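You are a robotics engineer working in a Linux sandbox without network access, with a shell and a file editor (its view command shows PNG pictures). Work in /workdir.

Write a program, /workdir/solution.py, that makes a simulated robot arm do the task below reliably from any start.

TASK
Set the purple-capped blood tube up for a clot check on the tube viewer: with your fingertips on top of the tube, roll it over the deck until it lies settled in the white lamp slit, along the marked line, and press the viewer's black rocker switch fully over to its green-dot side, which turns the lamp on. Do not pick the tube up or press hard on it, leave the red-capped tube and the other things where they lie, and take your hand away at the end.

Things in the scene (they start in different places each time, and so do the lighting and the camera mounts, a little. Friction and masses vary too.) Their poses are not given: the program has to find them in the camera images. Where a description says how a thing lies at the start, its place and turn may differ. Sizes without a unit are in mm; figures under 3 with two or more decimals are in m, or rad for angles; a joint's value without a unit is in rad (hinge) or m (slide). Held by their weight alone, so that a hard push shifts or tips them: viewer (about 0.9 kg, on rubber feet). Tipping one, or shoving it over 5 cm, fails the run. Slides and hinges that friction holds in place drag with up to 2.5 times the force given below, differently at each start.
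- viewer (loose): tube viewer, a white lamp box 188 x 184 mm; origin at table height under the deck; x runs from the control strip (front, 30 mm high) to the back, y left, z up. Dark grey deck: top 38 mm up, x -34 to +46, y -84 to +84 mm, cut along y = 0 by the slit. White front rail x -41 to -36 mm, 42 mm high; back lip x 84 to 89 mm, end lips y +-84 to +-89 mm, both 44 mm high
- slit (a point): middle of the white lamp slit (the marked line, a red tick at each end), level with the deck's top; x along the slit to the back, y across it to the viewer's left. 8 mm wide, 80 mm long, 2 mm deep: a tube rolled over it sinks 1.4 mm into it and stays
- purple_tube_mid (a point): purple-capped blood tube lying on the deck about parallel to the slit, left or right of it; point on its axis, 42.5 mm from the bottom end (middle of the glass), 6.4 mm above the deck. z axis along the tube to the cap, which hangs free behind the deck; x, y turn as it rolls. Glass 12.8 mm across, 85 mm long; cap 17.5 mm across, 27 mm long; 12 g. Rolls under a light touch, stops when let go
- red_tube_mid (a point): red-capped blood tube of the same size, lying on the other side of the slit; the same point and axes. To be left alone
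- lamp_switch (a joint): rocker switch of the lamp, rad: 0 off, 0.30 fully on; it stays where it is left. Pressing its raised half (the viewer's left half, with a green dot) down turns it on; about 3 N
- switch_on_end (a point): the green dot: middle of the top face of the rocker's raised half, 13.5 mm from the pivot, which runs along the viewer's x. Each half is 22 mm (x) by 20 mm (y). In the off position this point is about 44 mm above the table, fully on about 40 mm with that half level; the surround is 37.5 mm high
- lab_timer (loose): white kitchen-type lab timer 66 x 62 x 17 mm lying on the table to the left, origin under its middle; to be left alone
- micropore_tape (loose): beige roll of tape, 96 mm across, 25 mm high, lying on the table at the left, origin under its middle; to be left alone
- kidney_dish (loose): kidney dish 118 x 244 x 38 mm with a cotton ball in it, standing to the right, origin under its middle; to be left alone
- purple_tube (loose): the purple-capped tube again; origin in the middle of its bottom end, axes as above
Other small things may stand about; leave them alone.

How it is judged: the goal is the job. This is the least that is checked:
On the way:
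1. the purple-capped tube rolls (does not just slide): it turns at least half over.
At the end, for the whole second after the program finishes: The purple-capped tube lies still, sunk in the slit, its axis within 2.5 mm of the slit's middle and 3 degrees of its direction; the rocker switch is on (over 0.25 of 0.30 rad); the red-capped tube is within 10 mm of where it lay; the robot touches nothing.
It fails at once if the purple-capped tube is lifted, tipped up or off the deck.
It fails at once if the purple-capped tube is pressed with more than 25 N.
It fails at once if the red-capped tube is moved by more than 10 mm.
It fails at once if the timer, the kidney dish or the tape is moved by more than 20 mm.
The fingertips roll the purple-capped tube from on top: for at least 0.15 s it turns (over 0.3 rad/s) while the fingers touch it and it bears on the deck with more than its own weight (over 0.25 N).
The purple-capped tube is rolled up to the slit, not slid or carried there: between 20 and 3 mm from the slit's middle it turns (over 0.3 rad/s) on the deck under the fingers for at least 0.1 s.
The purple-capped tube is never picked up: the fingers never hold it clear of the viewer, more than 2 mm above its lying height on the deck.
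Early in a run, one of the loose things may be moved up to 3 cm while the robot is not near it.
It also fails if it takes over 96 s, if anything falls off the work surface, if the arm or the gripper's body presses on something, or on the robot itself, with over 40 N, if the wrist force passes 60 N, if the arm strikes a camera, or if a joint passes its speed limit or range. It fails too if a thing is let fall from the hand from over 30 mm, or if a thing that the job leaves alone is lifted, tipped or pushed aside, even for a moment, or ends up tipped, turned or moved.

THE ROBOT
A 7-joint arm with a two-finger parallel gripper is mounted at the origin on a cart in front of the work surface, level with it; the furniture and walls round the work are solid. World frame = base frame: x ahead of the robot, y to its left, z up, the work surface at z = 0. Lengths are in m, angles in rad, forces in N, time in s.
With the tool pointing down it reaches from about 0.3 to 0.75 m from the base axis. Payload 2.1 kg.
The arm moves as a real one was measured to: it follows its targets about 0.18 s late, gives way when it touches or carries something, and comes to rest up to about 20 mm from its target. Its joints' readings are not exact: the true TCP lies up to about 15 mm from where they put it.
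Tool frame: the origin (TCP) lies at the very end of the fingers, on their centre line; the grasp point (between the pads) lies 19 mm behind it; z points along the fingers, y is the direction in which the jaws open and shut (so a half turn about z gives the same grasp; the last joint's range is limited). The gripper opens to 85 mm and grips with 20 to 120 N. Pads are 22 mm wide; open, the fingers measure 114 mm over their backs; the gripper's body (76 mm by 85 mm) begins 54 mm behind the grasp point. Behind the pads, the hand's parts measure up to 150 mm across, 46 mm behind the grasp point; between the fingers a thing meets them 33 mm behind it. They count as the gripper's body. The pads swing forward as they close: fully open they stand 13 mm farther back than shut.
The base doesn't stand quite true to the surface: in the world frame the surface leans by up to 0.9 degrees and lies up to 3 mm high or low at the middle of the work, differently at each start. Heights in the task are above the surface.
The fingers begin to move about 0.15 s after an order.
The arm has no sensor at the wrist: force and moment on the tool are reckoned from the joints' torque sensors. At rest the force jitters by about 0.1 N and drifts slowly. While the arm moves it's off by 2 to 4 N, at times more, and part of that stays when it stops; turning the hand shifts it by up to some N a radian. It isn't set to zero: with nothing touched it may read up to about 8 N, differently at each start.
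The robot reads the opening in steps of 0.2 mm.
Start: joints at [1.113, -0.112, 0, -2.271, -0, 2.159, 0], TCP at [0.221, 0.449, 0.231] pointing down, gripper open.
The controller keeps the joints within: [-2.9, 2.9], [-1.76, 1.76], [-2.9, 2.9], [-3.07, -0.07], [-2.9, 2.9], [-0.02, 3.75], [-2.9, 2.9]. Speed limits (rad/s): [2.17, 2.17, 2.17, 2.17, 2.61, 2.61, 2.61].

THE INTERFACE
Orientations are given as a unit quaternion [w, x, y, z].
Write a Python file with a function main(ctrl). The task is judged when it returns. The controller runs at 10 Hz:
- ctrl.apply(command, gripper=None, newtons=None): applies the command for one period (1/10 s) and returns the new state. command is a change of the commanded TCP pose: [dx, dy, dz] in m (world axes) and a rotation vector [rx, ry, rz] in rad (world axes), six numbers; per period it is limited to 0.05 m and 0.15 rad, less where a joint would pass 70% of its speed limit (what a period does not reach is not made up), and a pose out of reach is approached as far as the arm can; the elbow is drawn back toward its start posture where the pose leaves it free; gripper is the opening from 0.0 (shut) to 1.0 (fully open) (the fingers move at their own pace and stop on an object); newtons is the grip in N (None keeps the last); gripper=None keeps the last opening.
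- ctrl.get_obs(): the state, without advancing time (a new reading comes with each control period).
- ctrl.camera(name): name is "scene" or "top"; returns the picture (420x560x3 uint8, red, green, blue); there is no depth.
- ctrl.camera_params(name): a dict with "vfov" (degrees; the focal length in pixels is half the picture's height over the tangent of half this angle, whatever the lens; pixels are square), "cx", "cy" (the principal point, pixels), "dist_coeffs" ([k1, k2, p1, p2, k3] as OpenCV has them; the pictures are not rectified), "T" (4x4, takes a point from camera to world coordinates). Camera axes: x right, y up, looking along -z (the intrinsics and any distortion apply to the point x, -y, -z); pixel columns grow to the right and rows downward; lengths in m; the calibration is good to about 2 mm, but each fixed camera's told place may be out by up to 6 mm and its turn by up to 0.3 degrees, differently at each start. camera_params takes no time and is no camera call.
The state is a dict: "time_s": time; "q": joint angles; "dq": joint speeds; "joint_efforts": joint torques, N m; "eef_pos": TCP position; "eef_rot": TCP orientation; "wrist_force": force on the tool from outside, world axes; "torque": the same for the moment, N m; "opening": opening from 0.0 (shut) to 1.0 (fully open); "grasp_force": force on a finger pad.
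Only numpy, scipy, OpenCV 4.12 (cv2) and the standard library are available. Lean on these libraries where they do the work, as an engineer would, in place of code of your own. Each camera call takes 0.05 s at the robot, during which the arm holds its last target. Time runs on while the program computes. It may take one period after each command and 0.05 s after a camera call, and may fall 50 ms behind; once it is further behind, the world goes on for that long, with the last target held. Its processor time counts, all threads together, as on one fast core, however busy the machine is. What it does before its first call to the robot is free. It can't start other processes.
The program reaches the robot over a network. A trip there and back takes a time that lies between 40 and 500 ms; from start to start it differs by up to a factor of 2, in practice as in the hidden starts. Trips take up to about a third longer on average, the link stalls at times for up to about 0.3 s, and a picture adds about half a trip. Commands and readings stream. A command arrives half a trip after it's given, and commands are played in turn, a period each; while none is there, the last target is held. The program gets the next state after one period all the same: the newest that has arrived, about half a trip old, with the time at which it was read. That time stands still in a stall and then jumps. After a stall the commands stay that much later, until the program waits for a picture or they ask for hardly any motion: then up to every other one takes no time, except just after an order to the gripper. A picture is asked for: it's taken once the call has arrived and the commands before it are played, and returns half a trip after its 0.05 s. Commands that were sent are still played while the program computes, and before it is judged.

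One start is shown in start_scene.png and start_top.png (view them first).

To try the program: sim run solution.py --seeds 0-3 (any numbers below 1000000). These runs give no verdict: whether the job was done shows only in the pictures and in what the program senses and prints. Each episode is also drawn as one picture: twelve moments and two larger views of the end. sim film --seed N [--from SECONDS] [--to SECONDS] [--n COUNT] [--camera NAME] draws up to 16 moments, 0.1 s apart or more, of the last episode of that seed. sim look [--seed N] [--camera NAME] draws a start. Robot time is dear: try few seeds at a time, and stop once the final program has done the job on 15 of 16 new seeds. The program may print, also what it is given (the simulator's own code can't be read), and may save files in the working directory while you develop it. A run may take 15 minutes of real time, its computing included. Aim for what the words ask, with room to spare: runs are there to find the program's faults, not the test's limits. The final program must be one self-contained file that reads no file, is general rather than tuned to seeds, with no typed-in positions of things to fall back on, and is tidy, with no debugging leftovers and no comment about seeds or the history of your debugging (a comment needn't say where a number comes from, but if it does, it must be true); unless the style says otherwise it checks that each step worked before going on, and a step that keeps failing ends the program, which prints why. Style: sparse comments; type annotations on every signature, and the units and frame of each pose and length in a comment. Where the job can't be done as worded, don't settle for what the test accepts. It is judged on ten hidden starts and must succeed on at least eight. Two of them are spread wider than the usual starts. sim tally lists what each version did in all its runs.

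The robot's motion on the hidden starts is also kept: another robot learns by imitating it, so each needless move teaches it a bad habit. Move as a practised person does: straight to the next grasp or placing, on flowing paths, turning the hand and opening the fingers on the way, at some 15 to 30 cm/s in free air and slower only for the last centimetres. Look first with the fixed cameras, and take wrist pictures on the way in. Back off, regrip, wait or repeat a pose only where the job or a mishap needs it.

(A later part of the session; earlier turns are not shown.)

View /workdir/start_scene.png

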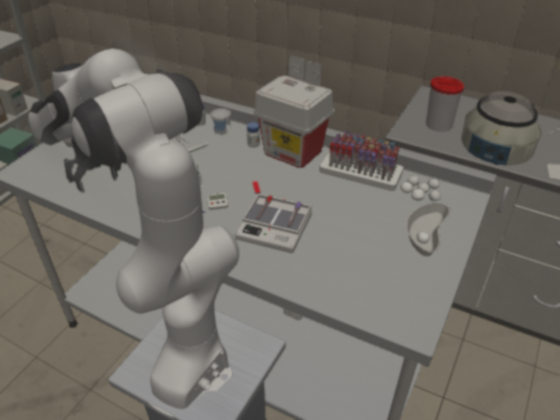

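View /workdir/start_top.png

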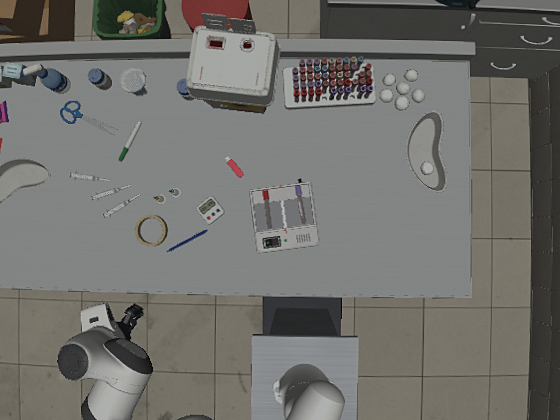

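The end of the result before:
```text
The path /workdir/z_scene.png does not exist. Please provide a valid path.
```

```bash
cd /workdir; ls data pics; sim look --seed 0 --camera top; sim look --seed 2 --camera top; md5sum data/look*; python3 -c "
import cv2;print(cv2.imread('data/look_top_2.png').shape)"
```

```text
data:
g_1799222146871041340.pkl
look_scene_1.png
look_scene_10.png
look_scene_11.png
look_scene_2.png
look_scene_3.png
look_scene_4.png
look_scene_5.png
look_scene_6.png
look_scene_7.png
look_scene_8.png
look_scene_9.png
look_top_1.png
look_top_10.png
look_top_11.png
look_top_2.png
look_top_3.png
look_top_4.png
look_top_5.png
look_top_6.png
look_top_7.png
look_top_8.png
look_top_9.png

pics:
look_1.png
look_10.png
look_11.png
look_12.png
look_13.png
look_14.png
look_15.png
look_16.png
look_17.png
look_18.png
look_19.png
look_2.png
look_20.png
look_21.png
look_22.png
look_23.png
look_24.png
look_25.png
look_3.png
look_4.png
look_5.png
look_6.png
look_7.png
look_8.png
look_9.png
picture: /workdir/pics/look_26.png
picture: /workdir/pics/look_27.png
4b86dab7a7fae40909710ba59651fa2a  data/look_scene_1.png
070a0f872281e30b4fdf2f0977615dc3  data/look_scene_10.png
c04af23d3c429b257b99968001536bcb  data/look_scene_11.png
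00c8a323181e40a667201170764284d3  data/look_scene_2.png
cdbc24af88138ce4979c5cc635eac544  data/look_scene_3.png
4b86dab7a7fae40909710ba59651fa2a  data/look_scene_4.png
405953ca8a95e271a3935352fd449d2f  data/look_scene_5.png
b964f9a484ab03a3a5e04a0b12dcac7a  data/look_scene_6.png
12f860627c053900c63b986dc27b6729  data/look_scene_7.png
e431f6d81168888d0b0d9723927f814f  data/look_scene_8.png
b2ff0a907ffea7d6d61e0a1cc58d3c26  data/look_scene_9.png
4b86dab7a7fae40909710ba59651fa2a  data/look_top_1.png
070a0f872281e30b4fdf2f0977615dc3  data/look_top_10.png
c04af23d3c429b257b99968001536bcb  data/look_top_11.png
00c8a323181e40a667201170764284d3  data/look_top_2.png
cdbc24af88138ce4979c5cc635eac544  data/look_top_3.png
4b86dab7a7fae40909710ba59651fa2a  data/look_top_4.png
405953ca8a95e271a3935352fd449d2f  data/look_top_5.png
b964f9a484ab03a3a5e04a0b12dcac7a  data/look_top_6.png
12f860627c053900c63b986dc27b6729  data/look_top_7.png
e431f6d81168888d0b0d9723927f814f  data/look_top_8.png
b2ff0a907ffea7d6d61e0a1cc58d3c26  data/look_top_9.png
(420, 560, 3)
```

```bash
cd /workdir; rm data/look_*; for s in $(seq 0 11); do cp pics/look_$((2+2*s)).png data/look_top_$s.png; cp pics/look_$((3+2*s)).png data/look_scene_$s.png; done; python3 -c "
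import cv2,numpy as np
for c in ('top','scene'):
  im=[cv2.imread(f'data/look_{c}_{s}.png') for s in range(12)];print(im[0].shape)
  cv2.imwrite(f'z_{c}.png',np.vstack([np.hstack(im[i*3:i*3+3]) for i in range(4)]))"
```

View /workdir/z_top.png

View /workdir/z_scene.png

```text
(420, 560, 3)
(420, 560, 3)
```

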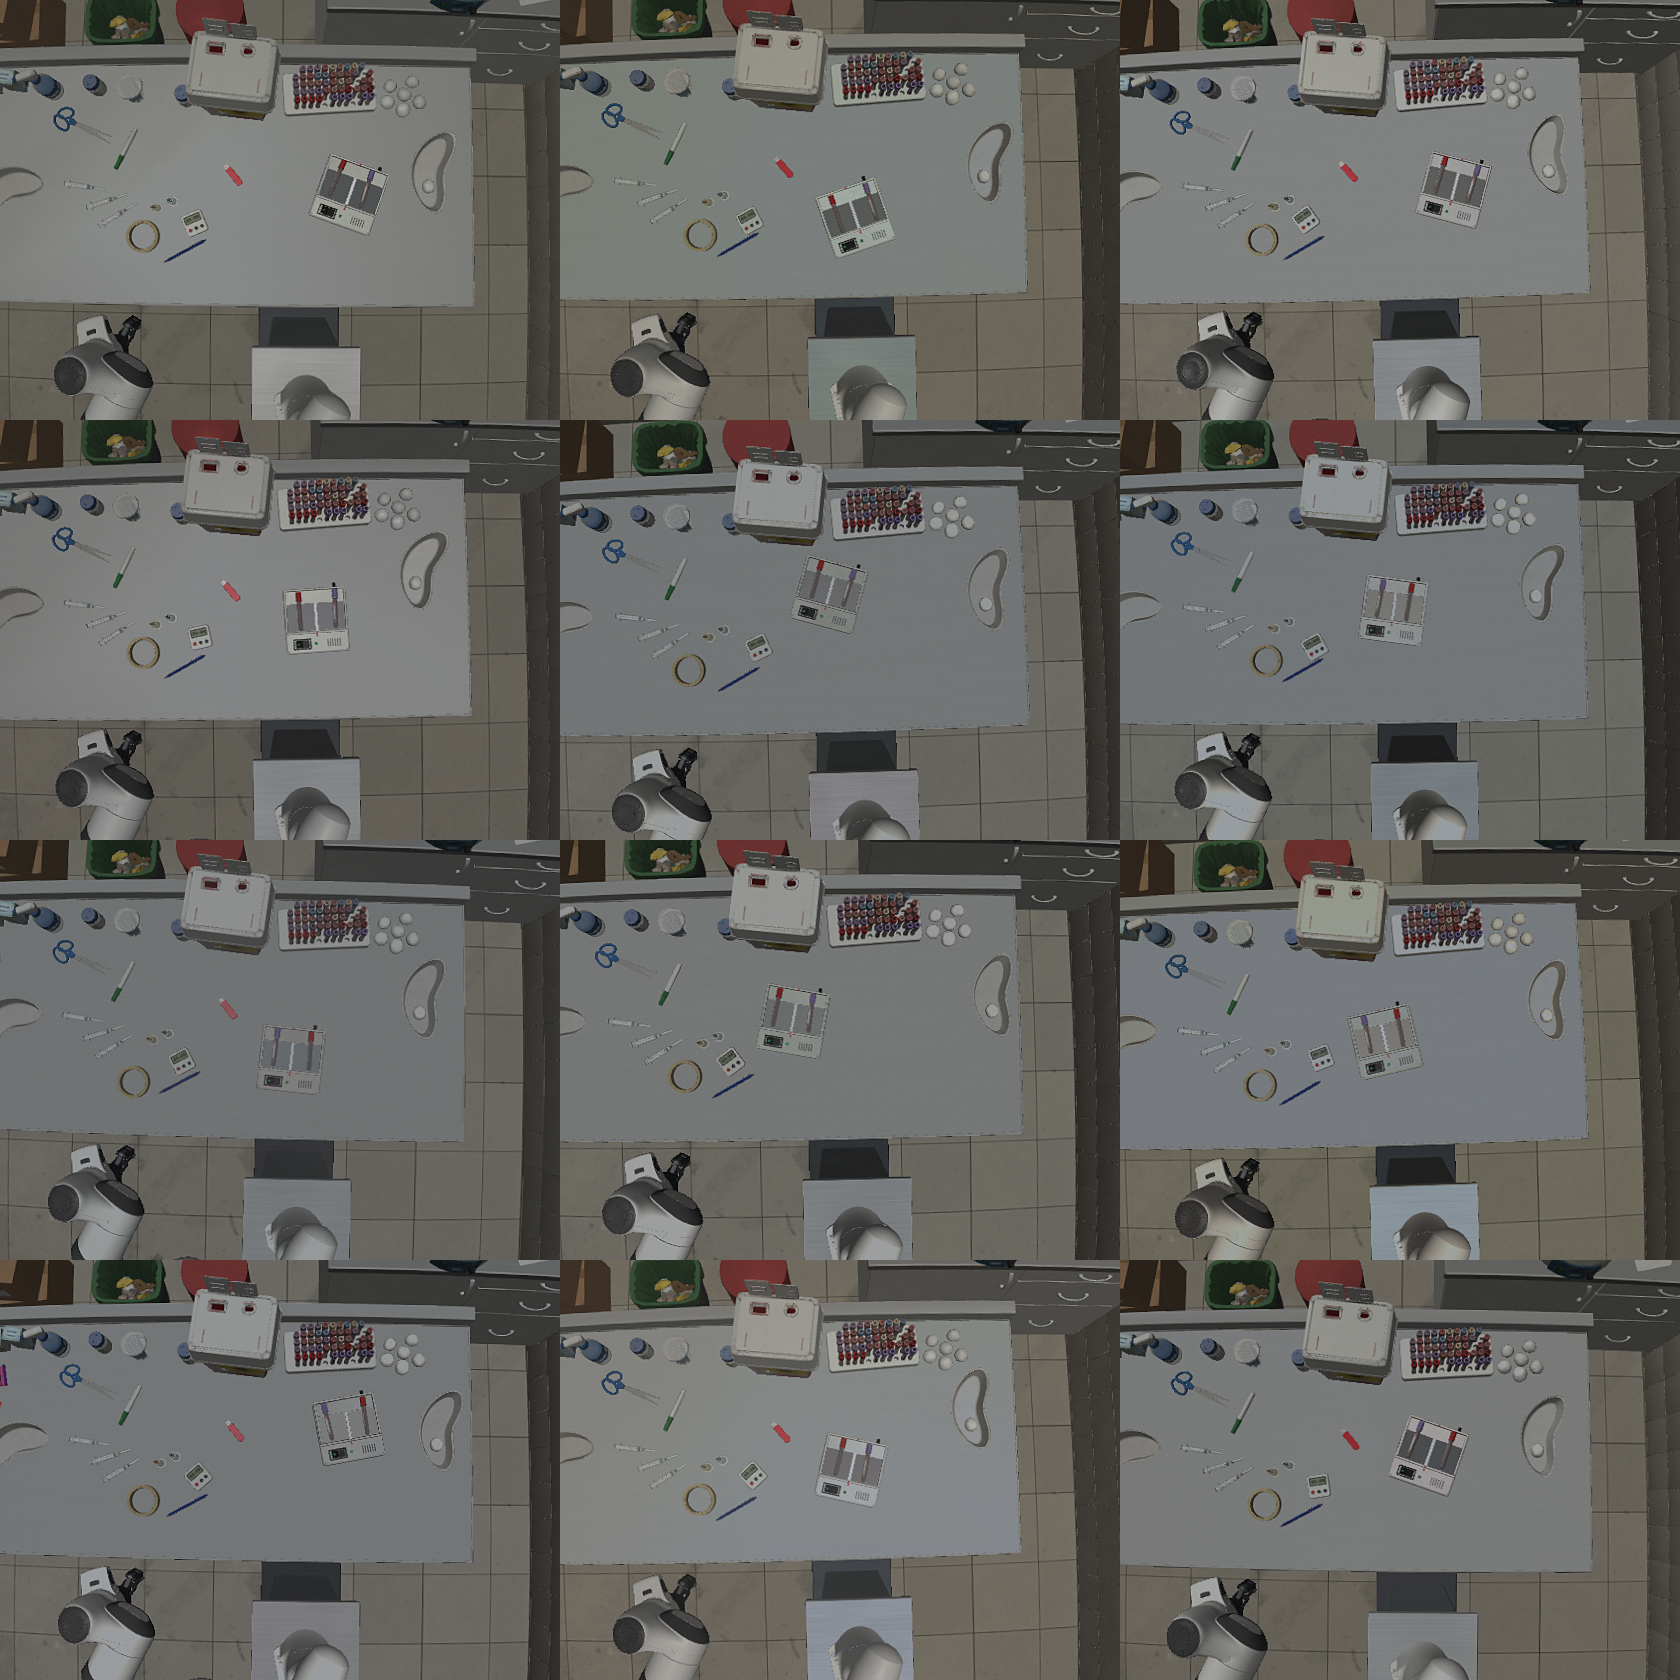

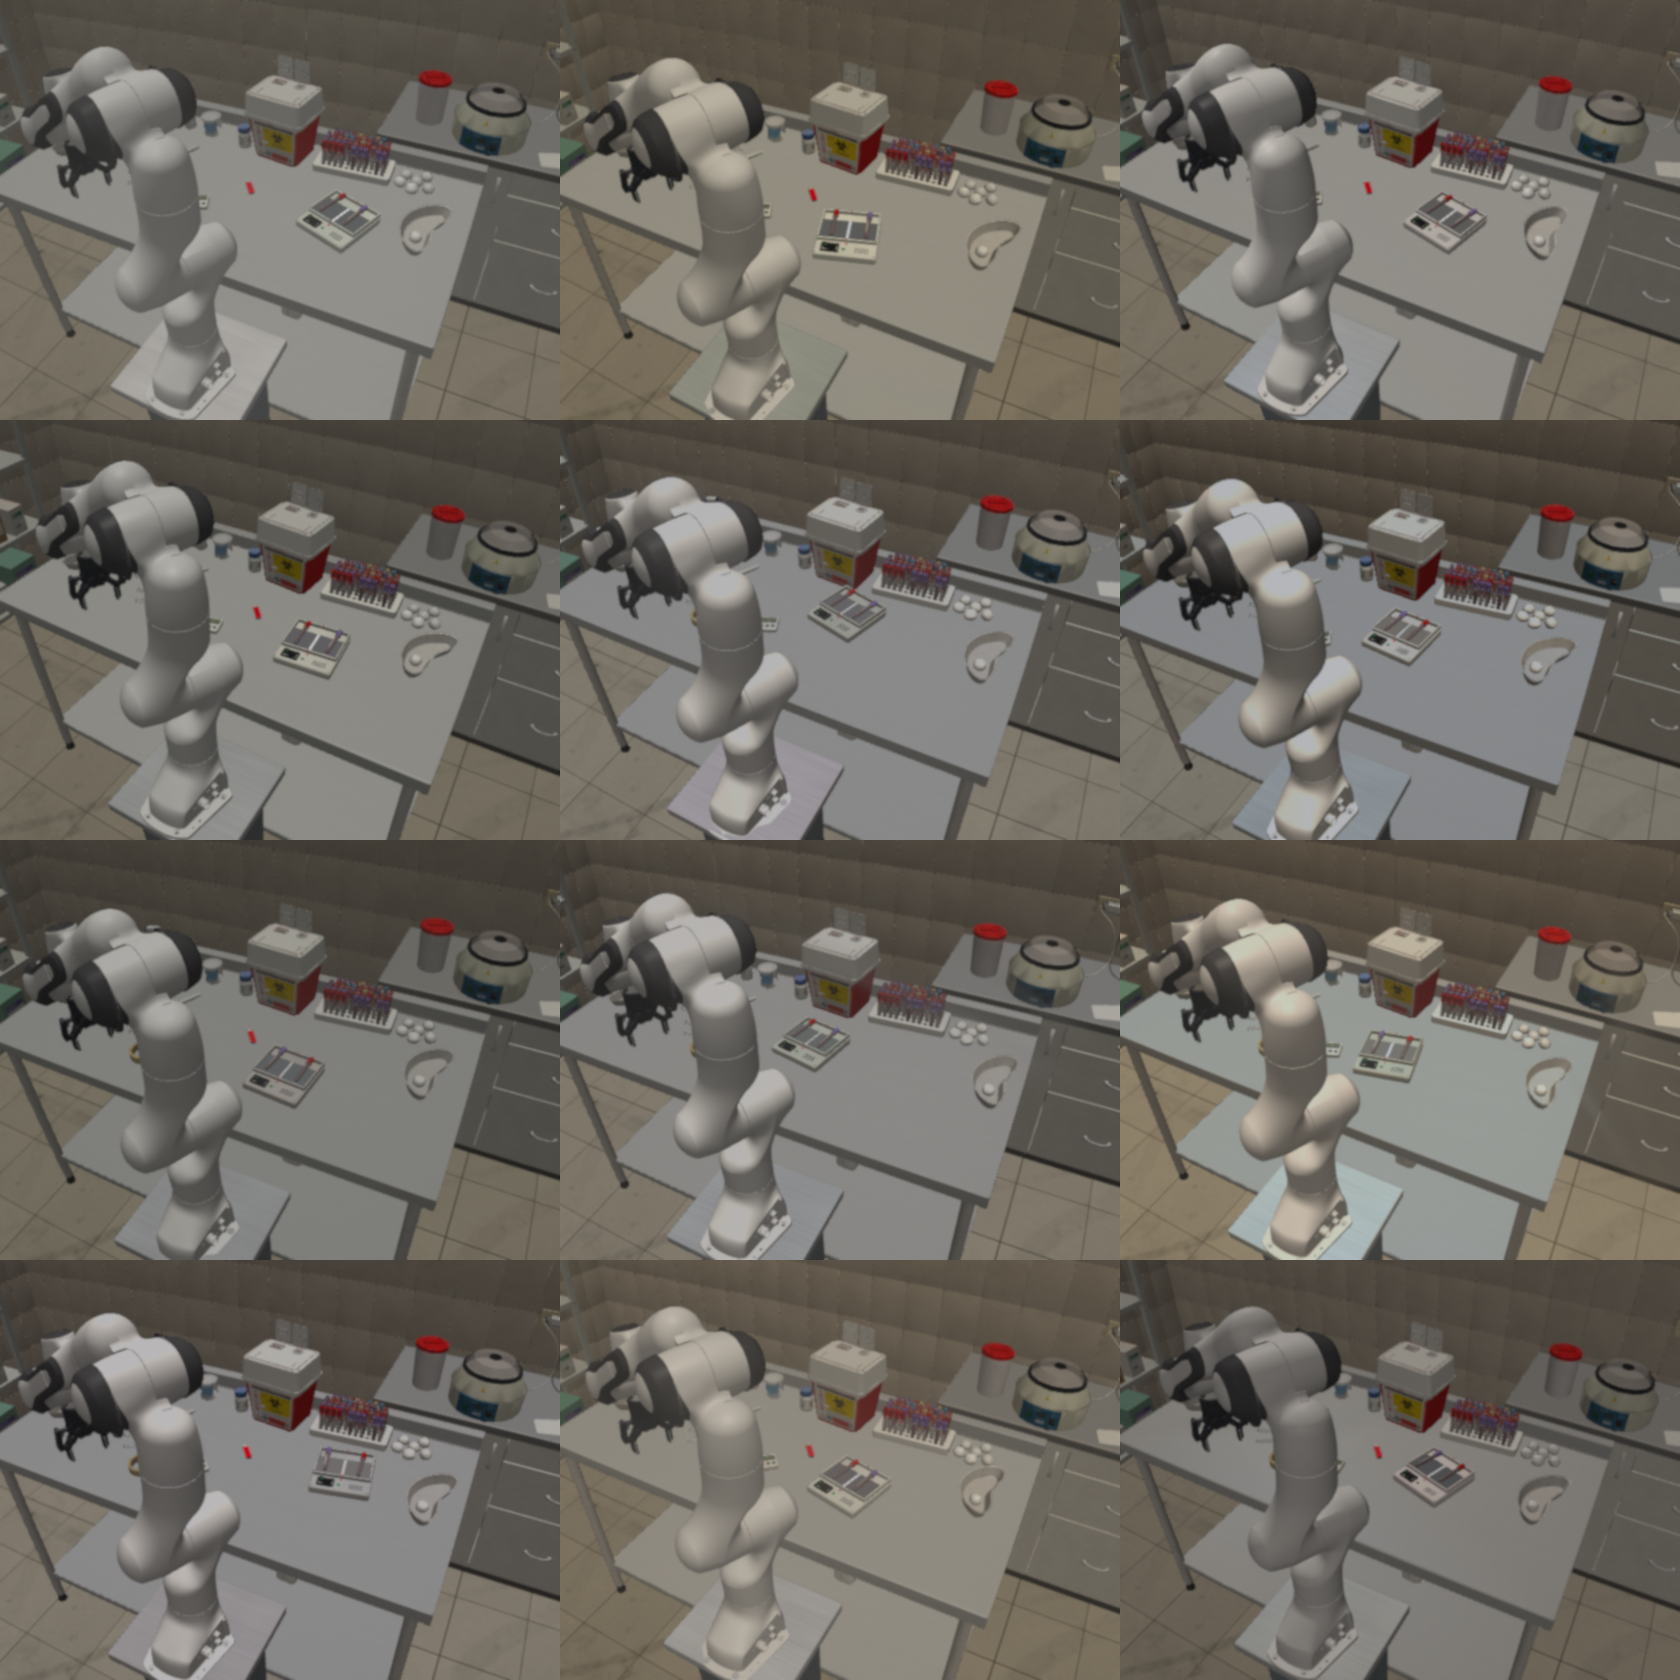

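```bash
cd /workdir; for s in $(seq 12 47); do p=$(sim look --seed $s --camera top | sed 's/picture: //'); mv $p data/look_top_$s.png; done
cat > dev/canon.py <<'E'
import cv2,numpy as np,pickle,glob,time
from scipy.optimize import minimize
d=pickle.load(open(sorted(glob.glob('data/g_*'))[0],'rb'));P=d['top_p']
def proj(P,X):
    T=P['T'];c=(X-T[:3,3])@T[:3,:3];f=210/np.tan(np.radians(P['vfov']/2))
    x=c[...,0]/-c[...,2];y=c[...,1]/c[...,2];k=1+P['dist_coeffs'][0]*(x*x+y*y)
    return np.stack([P['cx']+f*x*k,P['cy']+f*y*k],-1).astype('f4')
def samp(im,pose,xs,ys,z=.038):
    X,Y=np.meshgrid(xs,ys,indexing='ij');c,s=np.cos(pose[2]),np.sin(pose[2])
    Z=np.where(X<-.042,.03,z) if z==.038 else X*0+z
    W=np.stack([pose[0]+c*X-s*Y,pose[1]+s*X+c*Y,Z],-1)
    return cv2.remap(im,proj(P,W),None,cv2.INTER_CUBIC)
def model(X,Y):
    t=np.full(X.shape,.5,'f4')
    def r(x0,x1,y0,y1,v): t[(X>x0)&(X<x1)&(Y>y0)&(Y<y1)]=v
    r(-.096,.092,-.092,.092,.65);r(-.034,.046,-.084,.084,.45);r(-.034,.046,-.004,.004,.8);r(-.083,-.053,.016,.066,.1)
    return t
out=[];poses=[]
for sd in range(48):
    im=cv2.imread(f'data/look_top_{sd}.png').astype('f4');g=im.mean(2)
    xs=np.arange(.25,.85,.003);ys=np.arange(-.45,.4,.003);m=samp(g,(0,0,0),xs,ys,.036)
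    hp=lambda a:cv2.GaussianBlur(a,None,.8)-cv2.GaussianBlur(a,None,4)
    m=hp(m);best=(-1,)
    u=np.arange(-40,41)*.003;U,V=np.meshgrid(u,u,indexing='ij')
    for a in np.radians(np.arange(-45,46,3)):
        t=hp(model(np.cos(a)*U+np.sin(a)*V,-np.sin(a)*U+np.cos(a)*V))
        _,v,_,l=cv2.minMaxLoc(cv2.matchTemplate(m,t,cv2.TM_CCOEFF_NORMED))
        if v>best[0]:best=(v,xs[l[1]+40],ys[l[0]+40],a)
    poses.append(best[1:]);out.append(im);print(sd,np.round(best,3))
u=np.arange(.11,-.11,-.001)
poses=np.array(poses)
for it in range(3):
    cs=[samp(i,p,u,u) for i,p in zip(out,poses)];T=np.mean(cs,0)
    hp=lambda a:cv2.GaussianBlur(a,None,1.5)-cv2.GaussianBlur(a,None,10)
    t=hp(T.mean(2))
    for k in range(48):
        g=out[k].mean(2)
        def f(p):
            a=hp(samp(g,poses[k]+p*[.001,.001,.01],u,u));return -(a*t).sum()/np.linalg.norm(a)
        poses[k]+=minimize(f,np.zeros(3),method='Nelder-Mead',options=dict(initial_simplex=np.vstack([np.zeros(3),np.eye(3)]),xatol=.05,fatol=10)).x*[.001,.001,.01]
cs=[samp(i,p,u,u) for i,p in zip(out,poses)];T=np.mean(cs,0)
np.save('data/T.npy',T);np.save('data/poses.npy',poses)
cv2.imwrite('z.png',cv2.resize(T*1.3,None,fx=5,fy=5,interpolation=cv2.INTER_CUBIC))
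cv2.imwrite('z2.png',1.3*np.vstack([np.hstack(cs[i*8:i*8+8]) for i in range(6)]))
E
python3 dev/canon.py
```

View /workdir/z.png

View /workdir/z2.png

```text
0 [ 0.654  0.601 -0.12  -0.367]
1 [0.686 0.532 0.036 0.314]
2 [ 0.645  0.616 -0.075 -0.262]
3 [ 0.539  0.586 -0.024  0.052]
4 [ 0.559  0.661  0.111 -0.262]
5 [ 0.55   0.613  0.099 -0.157]
6 [ 0.559  0.529  0.048 -0.105]
7 [ 0.56   0.64   0.216 -0.157]
8 [0.475 0.58  0.123 0.209]
9 [ 0.433  0.676 -0.12   0.157]
10 [ 0.611  0.556  0.048 -0.262]
11 [ 0.655  0.601 -0.003 -0.314]
12 [ 0.606  0.658  0.033 -0.262]
13 [ 0.601  0.697  0.18  -0.157]
14 [ 0.598  0.652 -0.153  0.262]
15 [ 0.551  0.616  0.159 -0.314]
16 [ 0.595  0.52  -0.054 -0.105]
17 [ 0.577  0.667 -0.204 -0.105]
18 [ 0.631  0.616  0.057 -0.314]
19 [ 0.607  0.559  0.12  -0.314]
20 [0.655 0.556 0.024 0.   ]
21 [ 0.625  0.526  0.135 -0.314]
22 [0.545 0.523 0.024 0.105]
23 [ 0.614  0.658  0.066 -0.314]
24 [ 0.467  0.538 -0.072  0.   ]
25 [ 0.519  0.622 -0.153 -0.105]
26 [0.523 0.538 0.036 0.157]
27 [ 0.612  0.565  0.036 -0.157]
28 [ 0.494  0.658 -0.024 -0.314]
29 [ 0.665  0.478 -0.012 -0.157]
30 [ 0.576  0.628 -0.03   0.052]
31 [ 0.574  0.52  -0.009  0.   ]
32 [ 0.556  0.568  0.114 -0.105]
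33 [ 0.674  0.565 -0.024 -0.157]
34 [0.593 0.577 0.021 0.157]
35 [0.678 0.583 0.003 0.314]
36 [ 0.56   0.535 -0.099 -0.052]
37 [ 0.617  0.643 -0.087  0.105]
38 [ 0.619  0.547 -0.138  0.105]
39 [ 0.589  0.685 -0.063 -0.105]
40 [ 0.593  0.517 -0.015 -0.314]
41 [0.591 0.637 0.114 0.209]
42 [0.587 0.493 0.063 0.105]
43 [0.533 0.607 0.    0.262]
44 [ 0.574  0.643 -0.066  0.314]
45 [0.595 0.667 0.033 0.209]
46 [ 0.561  0.553 -0.141  0.105]
47 [ 0.517  0.667  0.135 -0.262]
[ WARN:0@35.769] global loadsave.cpp:1063 imwrite_ Unsupported depth image for selected encoder is fallbacked to CV_8U.
```

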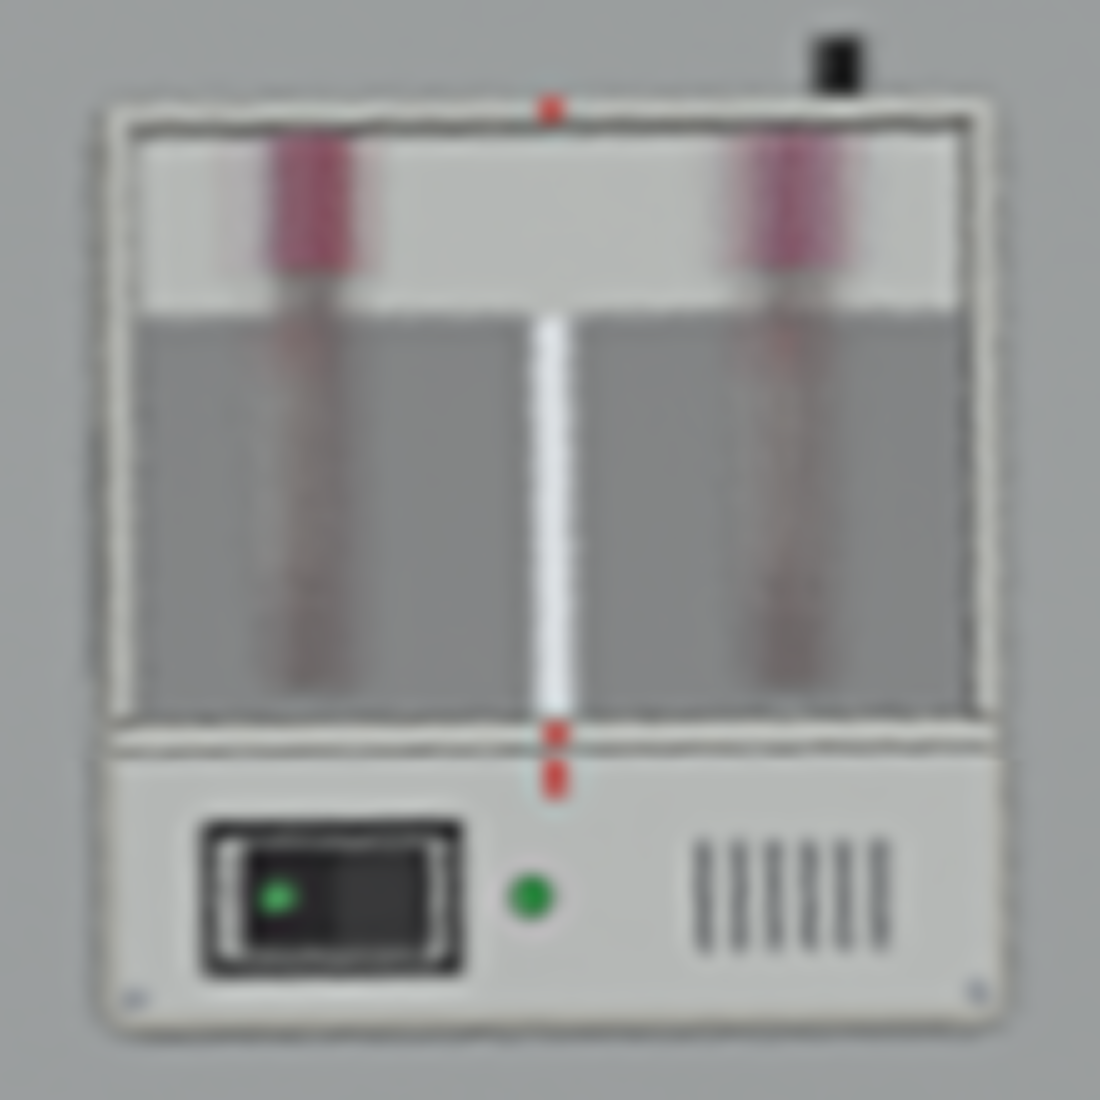

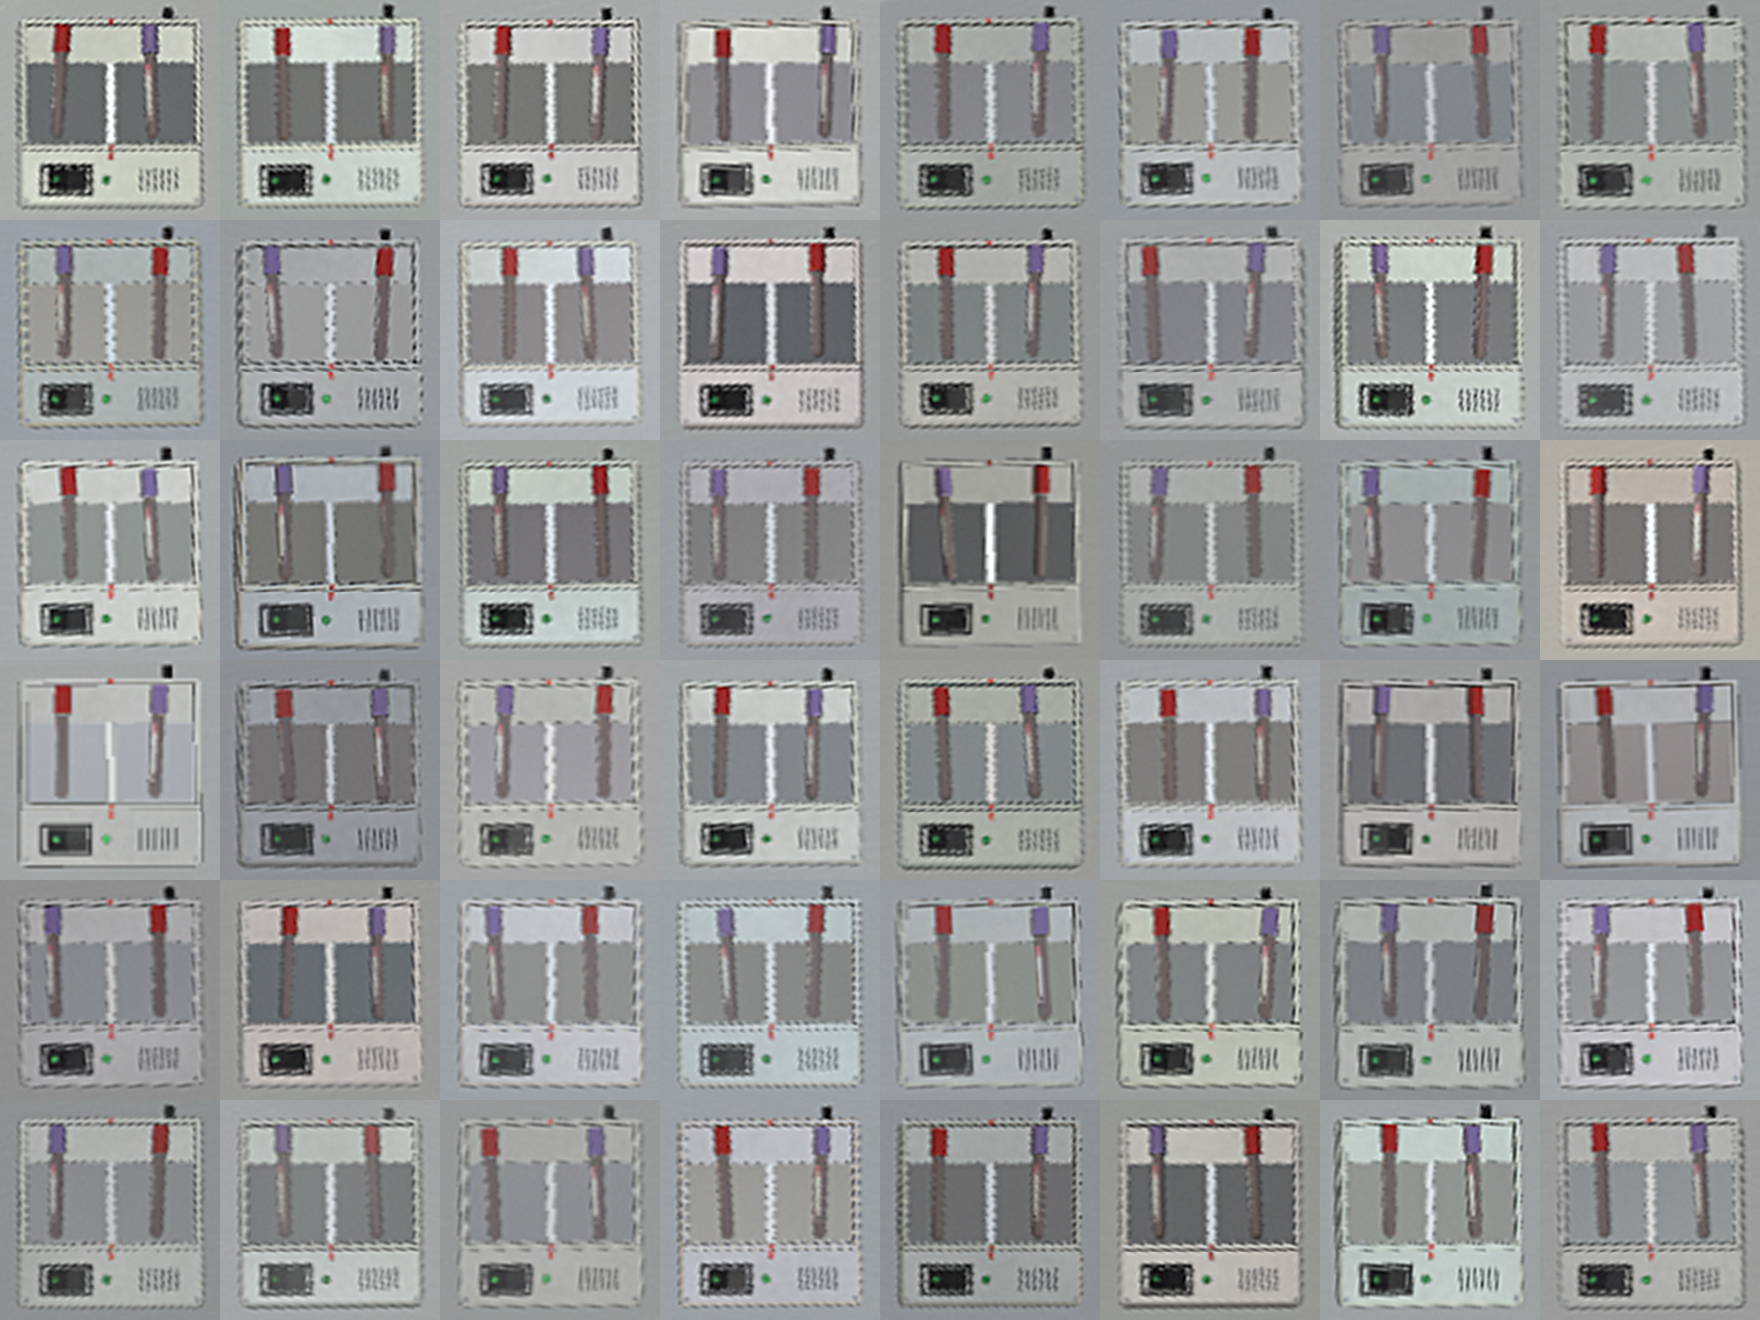

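```bash
cd /workdir; cat > dev/vis.py <<'E'
import itertools
from typing import Any, Callable, NamedTuple

import cv2
import numpy as np
from scipy.spatial.transform import Rotation

cv2.setNumThreads(1)

Array = np.ndarray
Part = tuple[str, Array]  # material, corners of a convex piece (m)
MM = 1e-3

# Viewer frame, m.
DECK_Z = 38 * MM
TUBE_RADIUS = 6.4 * MM
ROCKER_PIVOT = np.array([-71.0, 44.5, 40.0]) * MM


class Failure(Exception):
    pass


def box(x0: float, x1: float, y0: float, y1: float, z0: float, z1: float) -> Array:
    """Corners in m of a box whose bounds are in mm."""
    return np.array(list(itertools.product((x0, x1), (y0, y1), (z0, z1)))) * MM


def yawed(angle: float) -> Array:
    c, s = np.cos(angle), np.sin(angle)
    return np.array([[c, -s, 0.0], [s, c, 0.0], [0.0, 0.0, 1.0]])


def placed(parts: list[Part], origin: Array, rotation: Array) -> list[Part]:
    return [(material, points @ rotation.T + origin) for material, points in parts]


def block(top: str, side: str, *bounds: float) -> list[Part]:
    corners = box(*bounds)
    return [(side, corners), (top, corners[1::2])]


def viewer_parts() -> list[Part]:
    """Viewer frame, in painting order."""
    parts = block("case", "wall", -97, 91, -92, 92, 2, 30)
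    parts += block("case", "wall", 84, 89, -89, 89, 30, 44)
    parts += block("case", "wall", -36, 84, 84, 89, 30, 44)
    parts += block("deck", "deck", -34, 46, -84, 84, 30, 38)
    parts += [("slit", box(-34, 46, -4, 4, 37.5, 37.5))]
    parts += block("case", "wall", -36, 84, -89, -84, 30, 44)
    parts += block("case", "wall", -41, -36, -89, 89, 30, 42)
    parts += [("tick", box(x0, x1, -2, 2, z, z)) for x0, x1, z in ((84, 89, 44), (-41, -36, 42), (-51, -43, 30))]
    parts += [("vent", box(-82, -60, y - 1.2, y + 1.2, 30, 30)) for y in range(-65, -29, 7)]
    parts += [("led", box(-74.5, -67.5, 1.5, 8.5, 31, 31))]
    parts += [("bezel", box(-86.5, -55.5, 18.5, 70.5, 30, 37.5)), ("gap", box(-83.5, -58.5, 21.5, 67.5, 37.5, 37.5))]
    parts += [("rocker", box(-82, -60, 24.5, 63, 37.5, 41))]
    return parts


def rod(x0: float, x1: float, radius: float) -> Array:
    """Rim points in m of a cylinder along x; arguments in mm."""
    turn = np.linspace(0, 2 * np.pi, 12, endpoint=False)
    return np.array([(x, radius * np.cos(a), radius * np.sin(a)) for x in (x0, x1) for a in turn]) * MM


VIEWER = viewer_parts()
GLASS = np.vstack([rod(-36.1, 42.5, 6.4), rod(-42.5, -40.6, 2.5), rod(-40.6, -40.6, 4.5)])
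CAP = rod(40.5, 67.5, 8.75)


def tube_parts(name: str, tube: Array) -> list[Part]:
    """tube: x, y of the glass's middle (m) and skew (rad), viewer frame."""
    origin = np.array([tube[0], tube[1], DECK_Z + TUBE_RADIUS])
    return placed([(name + " glass", GLASS), (name + " cap", CAP)], origin, yawed(tube[2]))


class Camera:
    def __init__(self, params: dict[str, Any], blur: float) -> None:
        self.focal = 210 / np.tan(np.radians(params["vfov"]) / 2)
        self.centre = np.array([params["cx"], params["cy"]])
        self.distortion = np.asarray(params["dist_coeffs"], float)
        self.pose = np.array(params["T"], float)
        self.blur = blur

    def project(self, points: Array) -> Array:
        local = (points - self.pose[:3, 3]) @ self.pose[:3, :3]
        x, y = -local[..., 0] / local[..., 2], local[..., 1] / local[..., 2]
        k1, k2, p1, p2, k3 = self.distortion
        r2 = x * x + y * y
        gain = 1 + r2 * (k1 + r2 * (k2 + r2 * k3))
        u = x * gain + 2 * p1 * x * y + p2 * (r2 + 2 * x * x)
        v = y * gain + 2 * p2 * x * y + p1 * (r2 + 2 * y * y)
        return np.stack([u, v], -1) * self.focal + self.centre


def window(camera: Camera, points: Array, margin: int) -> tuple[Array, Array]:
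    pixels = camera.project(points)
    low = np.maximum(np.floor(pixels.min(0)) - margin, 0).astype(int)
    high = np.minimum(np.ceil(pixels.max(0)) + margin, (560, 420)).astype(int)
    return low, high


OVERSAMPLE = 5


def coverage(camera: Camera, parts: list[Part], low: Array, high: Array) -> Array:
    """Share of each window pixel that the backdrop and each material fill."""
    materials = list(dict.fromkeys(material for material, _ in parts))
    width, height = high - low
    labels = np.zeros((height * OVERSAMPLE, width * OVERSAMPLE), np.uint8)
    pixels = camera.project(np.vstack([points for _, points in parts]))
    fine = np.round(((pixels - low + 0.5) * OVERSAMPLE - 0.5) * 16).astype(np.int32)
    start = 0
    for material, points in parts:
        hull = cv2.convexHull(fine[start:start + len(points)])
        cv2.fillConvexPoly(labels, hull, materials.index(material) + 1, shift=4)
        start += len(points)
    layers = [cv2.resize(cv2.compare(labels, k, cv2.CMP_EQ), (width, height), interpolation=cv2.INTER_AREA)
              for k in range(len(materials) + 1)]
    return cv2.GaussianBlur(np.dstack(layers).astype(np.float32) / 255, None, camera.blur)


def fit(camera, image, model, start, steps, low, high, soften=0.8, iters=8, dbg=None):
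    seen = cv2.GaussianBlur(image.astype(np.float32), None, soften)[low[1]:high[1], low[0]:high[0]].reshape(-1, 3)
    value = np.array(start, float)
    weight = np.ones((len(seen), 1), np.float32)
    def shares(v):
        return coverage(camera, model(v), low, high).reshape(len(seen), -1)
    for _ in range(iters):
        basis = shares(value)
        weighted = basis * weight
        colours = np.linalg.solve(weighted.T @ basis + 1e-3 * np.eye(basis.shape[1]), weighted.T @ seen)
        error = seen - basis @ colours
        weight = 1 / (1 + (error ** 2).mean(1, keepdims=True) / 12 ** 2)
        slopes = np.array([((shares(value + s) - shares(value - s)) @ colours * np.sqrt(weight)).ravel() / 2 for s in np.diag(steps)])
        move = np.linalg.lstsq(slopes.T, (error * np.sqrt(weight)).ravel(), rcond=None)[0]
        value += np.clip(move, -3, 3) * steps
        if np.abs(move).max() < 0.1:
            break
    if dbg is not None:
        w,h=high-low
        dbg.append(np.vstack([seen.reshape(h,w,3),(basis@colours).reshape(h,w,3),128+2*error.reshape(h,w,3)]))
    return value, np.sqrt((error**2).mean()), colours, _
E
cat > dev/t1.py <<'E'
import sys;sys.path.insert(0,'dev')
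from vis import *
import pickle,glob,time
d=pickle.load(open(sorted(glob.glob('data/g_*'))[0],'rb'));top=Camera(d['top_p'],.85);sc=Camera(d['scene_p'],1.3)
poses=np.load('data/poses.npy')
dbg=[]
for sd in range(8):
    im=cv2.imread(f'data/look_top_{sd}.png')[...,::-1] if sd else d['top'][0]
    p=poses[sd]
    W=lambda parts,p:placed(parts,np.array([p[0],p[1],0]),yawed(p[2]))
    lo,hi=window(top,W(VIEWER,p)[0][1],4)
    ys=np.arange(-.075,.075,.001);pts=np.stack([ys*0+.068,ys,ys*0+.048],1)@yawed(p[2]).T+[p[0],p[1],0]
    c=cv2.remap(im.astype('f4'),top.project(pts)[None].astype('f4'),None,cv2.INTER_LINEAR)[0]
    yp=ys[np.convolve(c[:,2]-c[:,1],np.ones(15),'same').argmax()];yr=ys[np.convolve(c[:,0]-c[:,2],np.ones(15),'same').argmax()]
    t=time.process_time()
    m=lambda v:W(VIEWER+tube_parts('p',v[3:6])+tube_parts('r',v[6:9]),v)
    v,e,col,n=fit(top,im,m,[*p,.013,yp,0,.013,yr,0],np.array([.001,.001,.01]+[.001,.001,.02]*2),lo,hi,dbg=dbg)
    print(sd,np.round(v*([1e3,1e3,57.3]*3),1),e,n,time.process_time()-t)
    if sd==0:
        lo,hi=window(sc,W(VIEWER,v)[0][1],6)
        v2,e,col,n=fit(sc,d['scene'][0],lambda u:m(np.r_[u,v[3:]]),v[:3],np.array([.001,.001,.01]),lo,hi,dbg=dbg,iters=20)
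        print(np.round(v2*[1e3,1e3,57.3],1),e,n)
cv2.imwrite('z.png',np.hstack([cv2.resize(x,(400,1200),interpolation=cv2.INTER_CUBIC) for x in dbg[:5]])[...,::-1]*1.2)
E
python3 dev/t1.py
```

View /workdir/z.png

```text
0 [ 603.3 -121.6  -19.6   13.3  -39.7    1.1   15.5   51.3   -2.8] 6.506335204076675 7 2.126881817
[ 599.2 -122.8  -20.2] 3.866440584974712 3
1 [ 5.346e+02  3.630e+01  1.910e+01  1.320e+01 -5.680e+01  2.000e-01
  1.230e+01  4.760e+01 -1.000e-01] 7.168812211051333 7 2.0488137870000003
2 [ 6.174e+02 -7.630e+01 -1.490e+01  1.300e+01 -4.980e+01 -2.000e-01
  1.390e+01  4.690e+01  0.000e+00] 7.430841950220691 7 2.0675238679999994
3 [ 5.872e+02 -2.380e+01  4.100e+00  1.270e+01 -5.620e+01 -1.600e+00
  1.040e+01  4.640e+01  3.000e-01] 10.262071730842663 5 1.3208036520000004
4 [ 6.620e+02  1.107e+02 -1.520e+01  1.400e+01 -5.050e+01 -1.400e+00
  1.520e+01  4.540e+01  2.000e-01] 5.00377368982386 5 1.6607953710000007
5 [616.4  98.3  -7.9   9.6  42.4  -2.4  10.8 -40.8  -1.5] 6.626782661881655 4 1.206313570999999
6 [ 5.312e+02  4.760e+01 -6.300e+00  1.340e+01  4.740e+01 -3.000e-01
  1.340e+01 -5.180e+01  2.800e+00] 4.8969753595061265 2 0.7022625940000005
7 [641.6 215.6  -9.9  13.7 -48.9   2.9  14.9  52.8  -1. ] 5.65412572762795 6 1.6595806690000003
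[ WARN:0@9.438] global loadsave.cpp:1063 imwrite_ Unsupported depth image for selected encoder is fallbacked to CV_8U.
```

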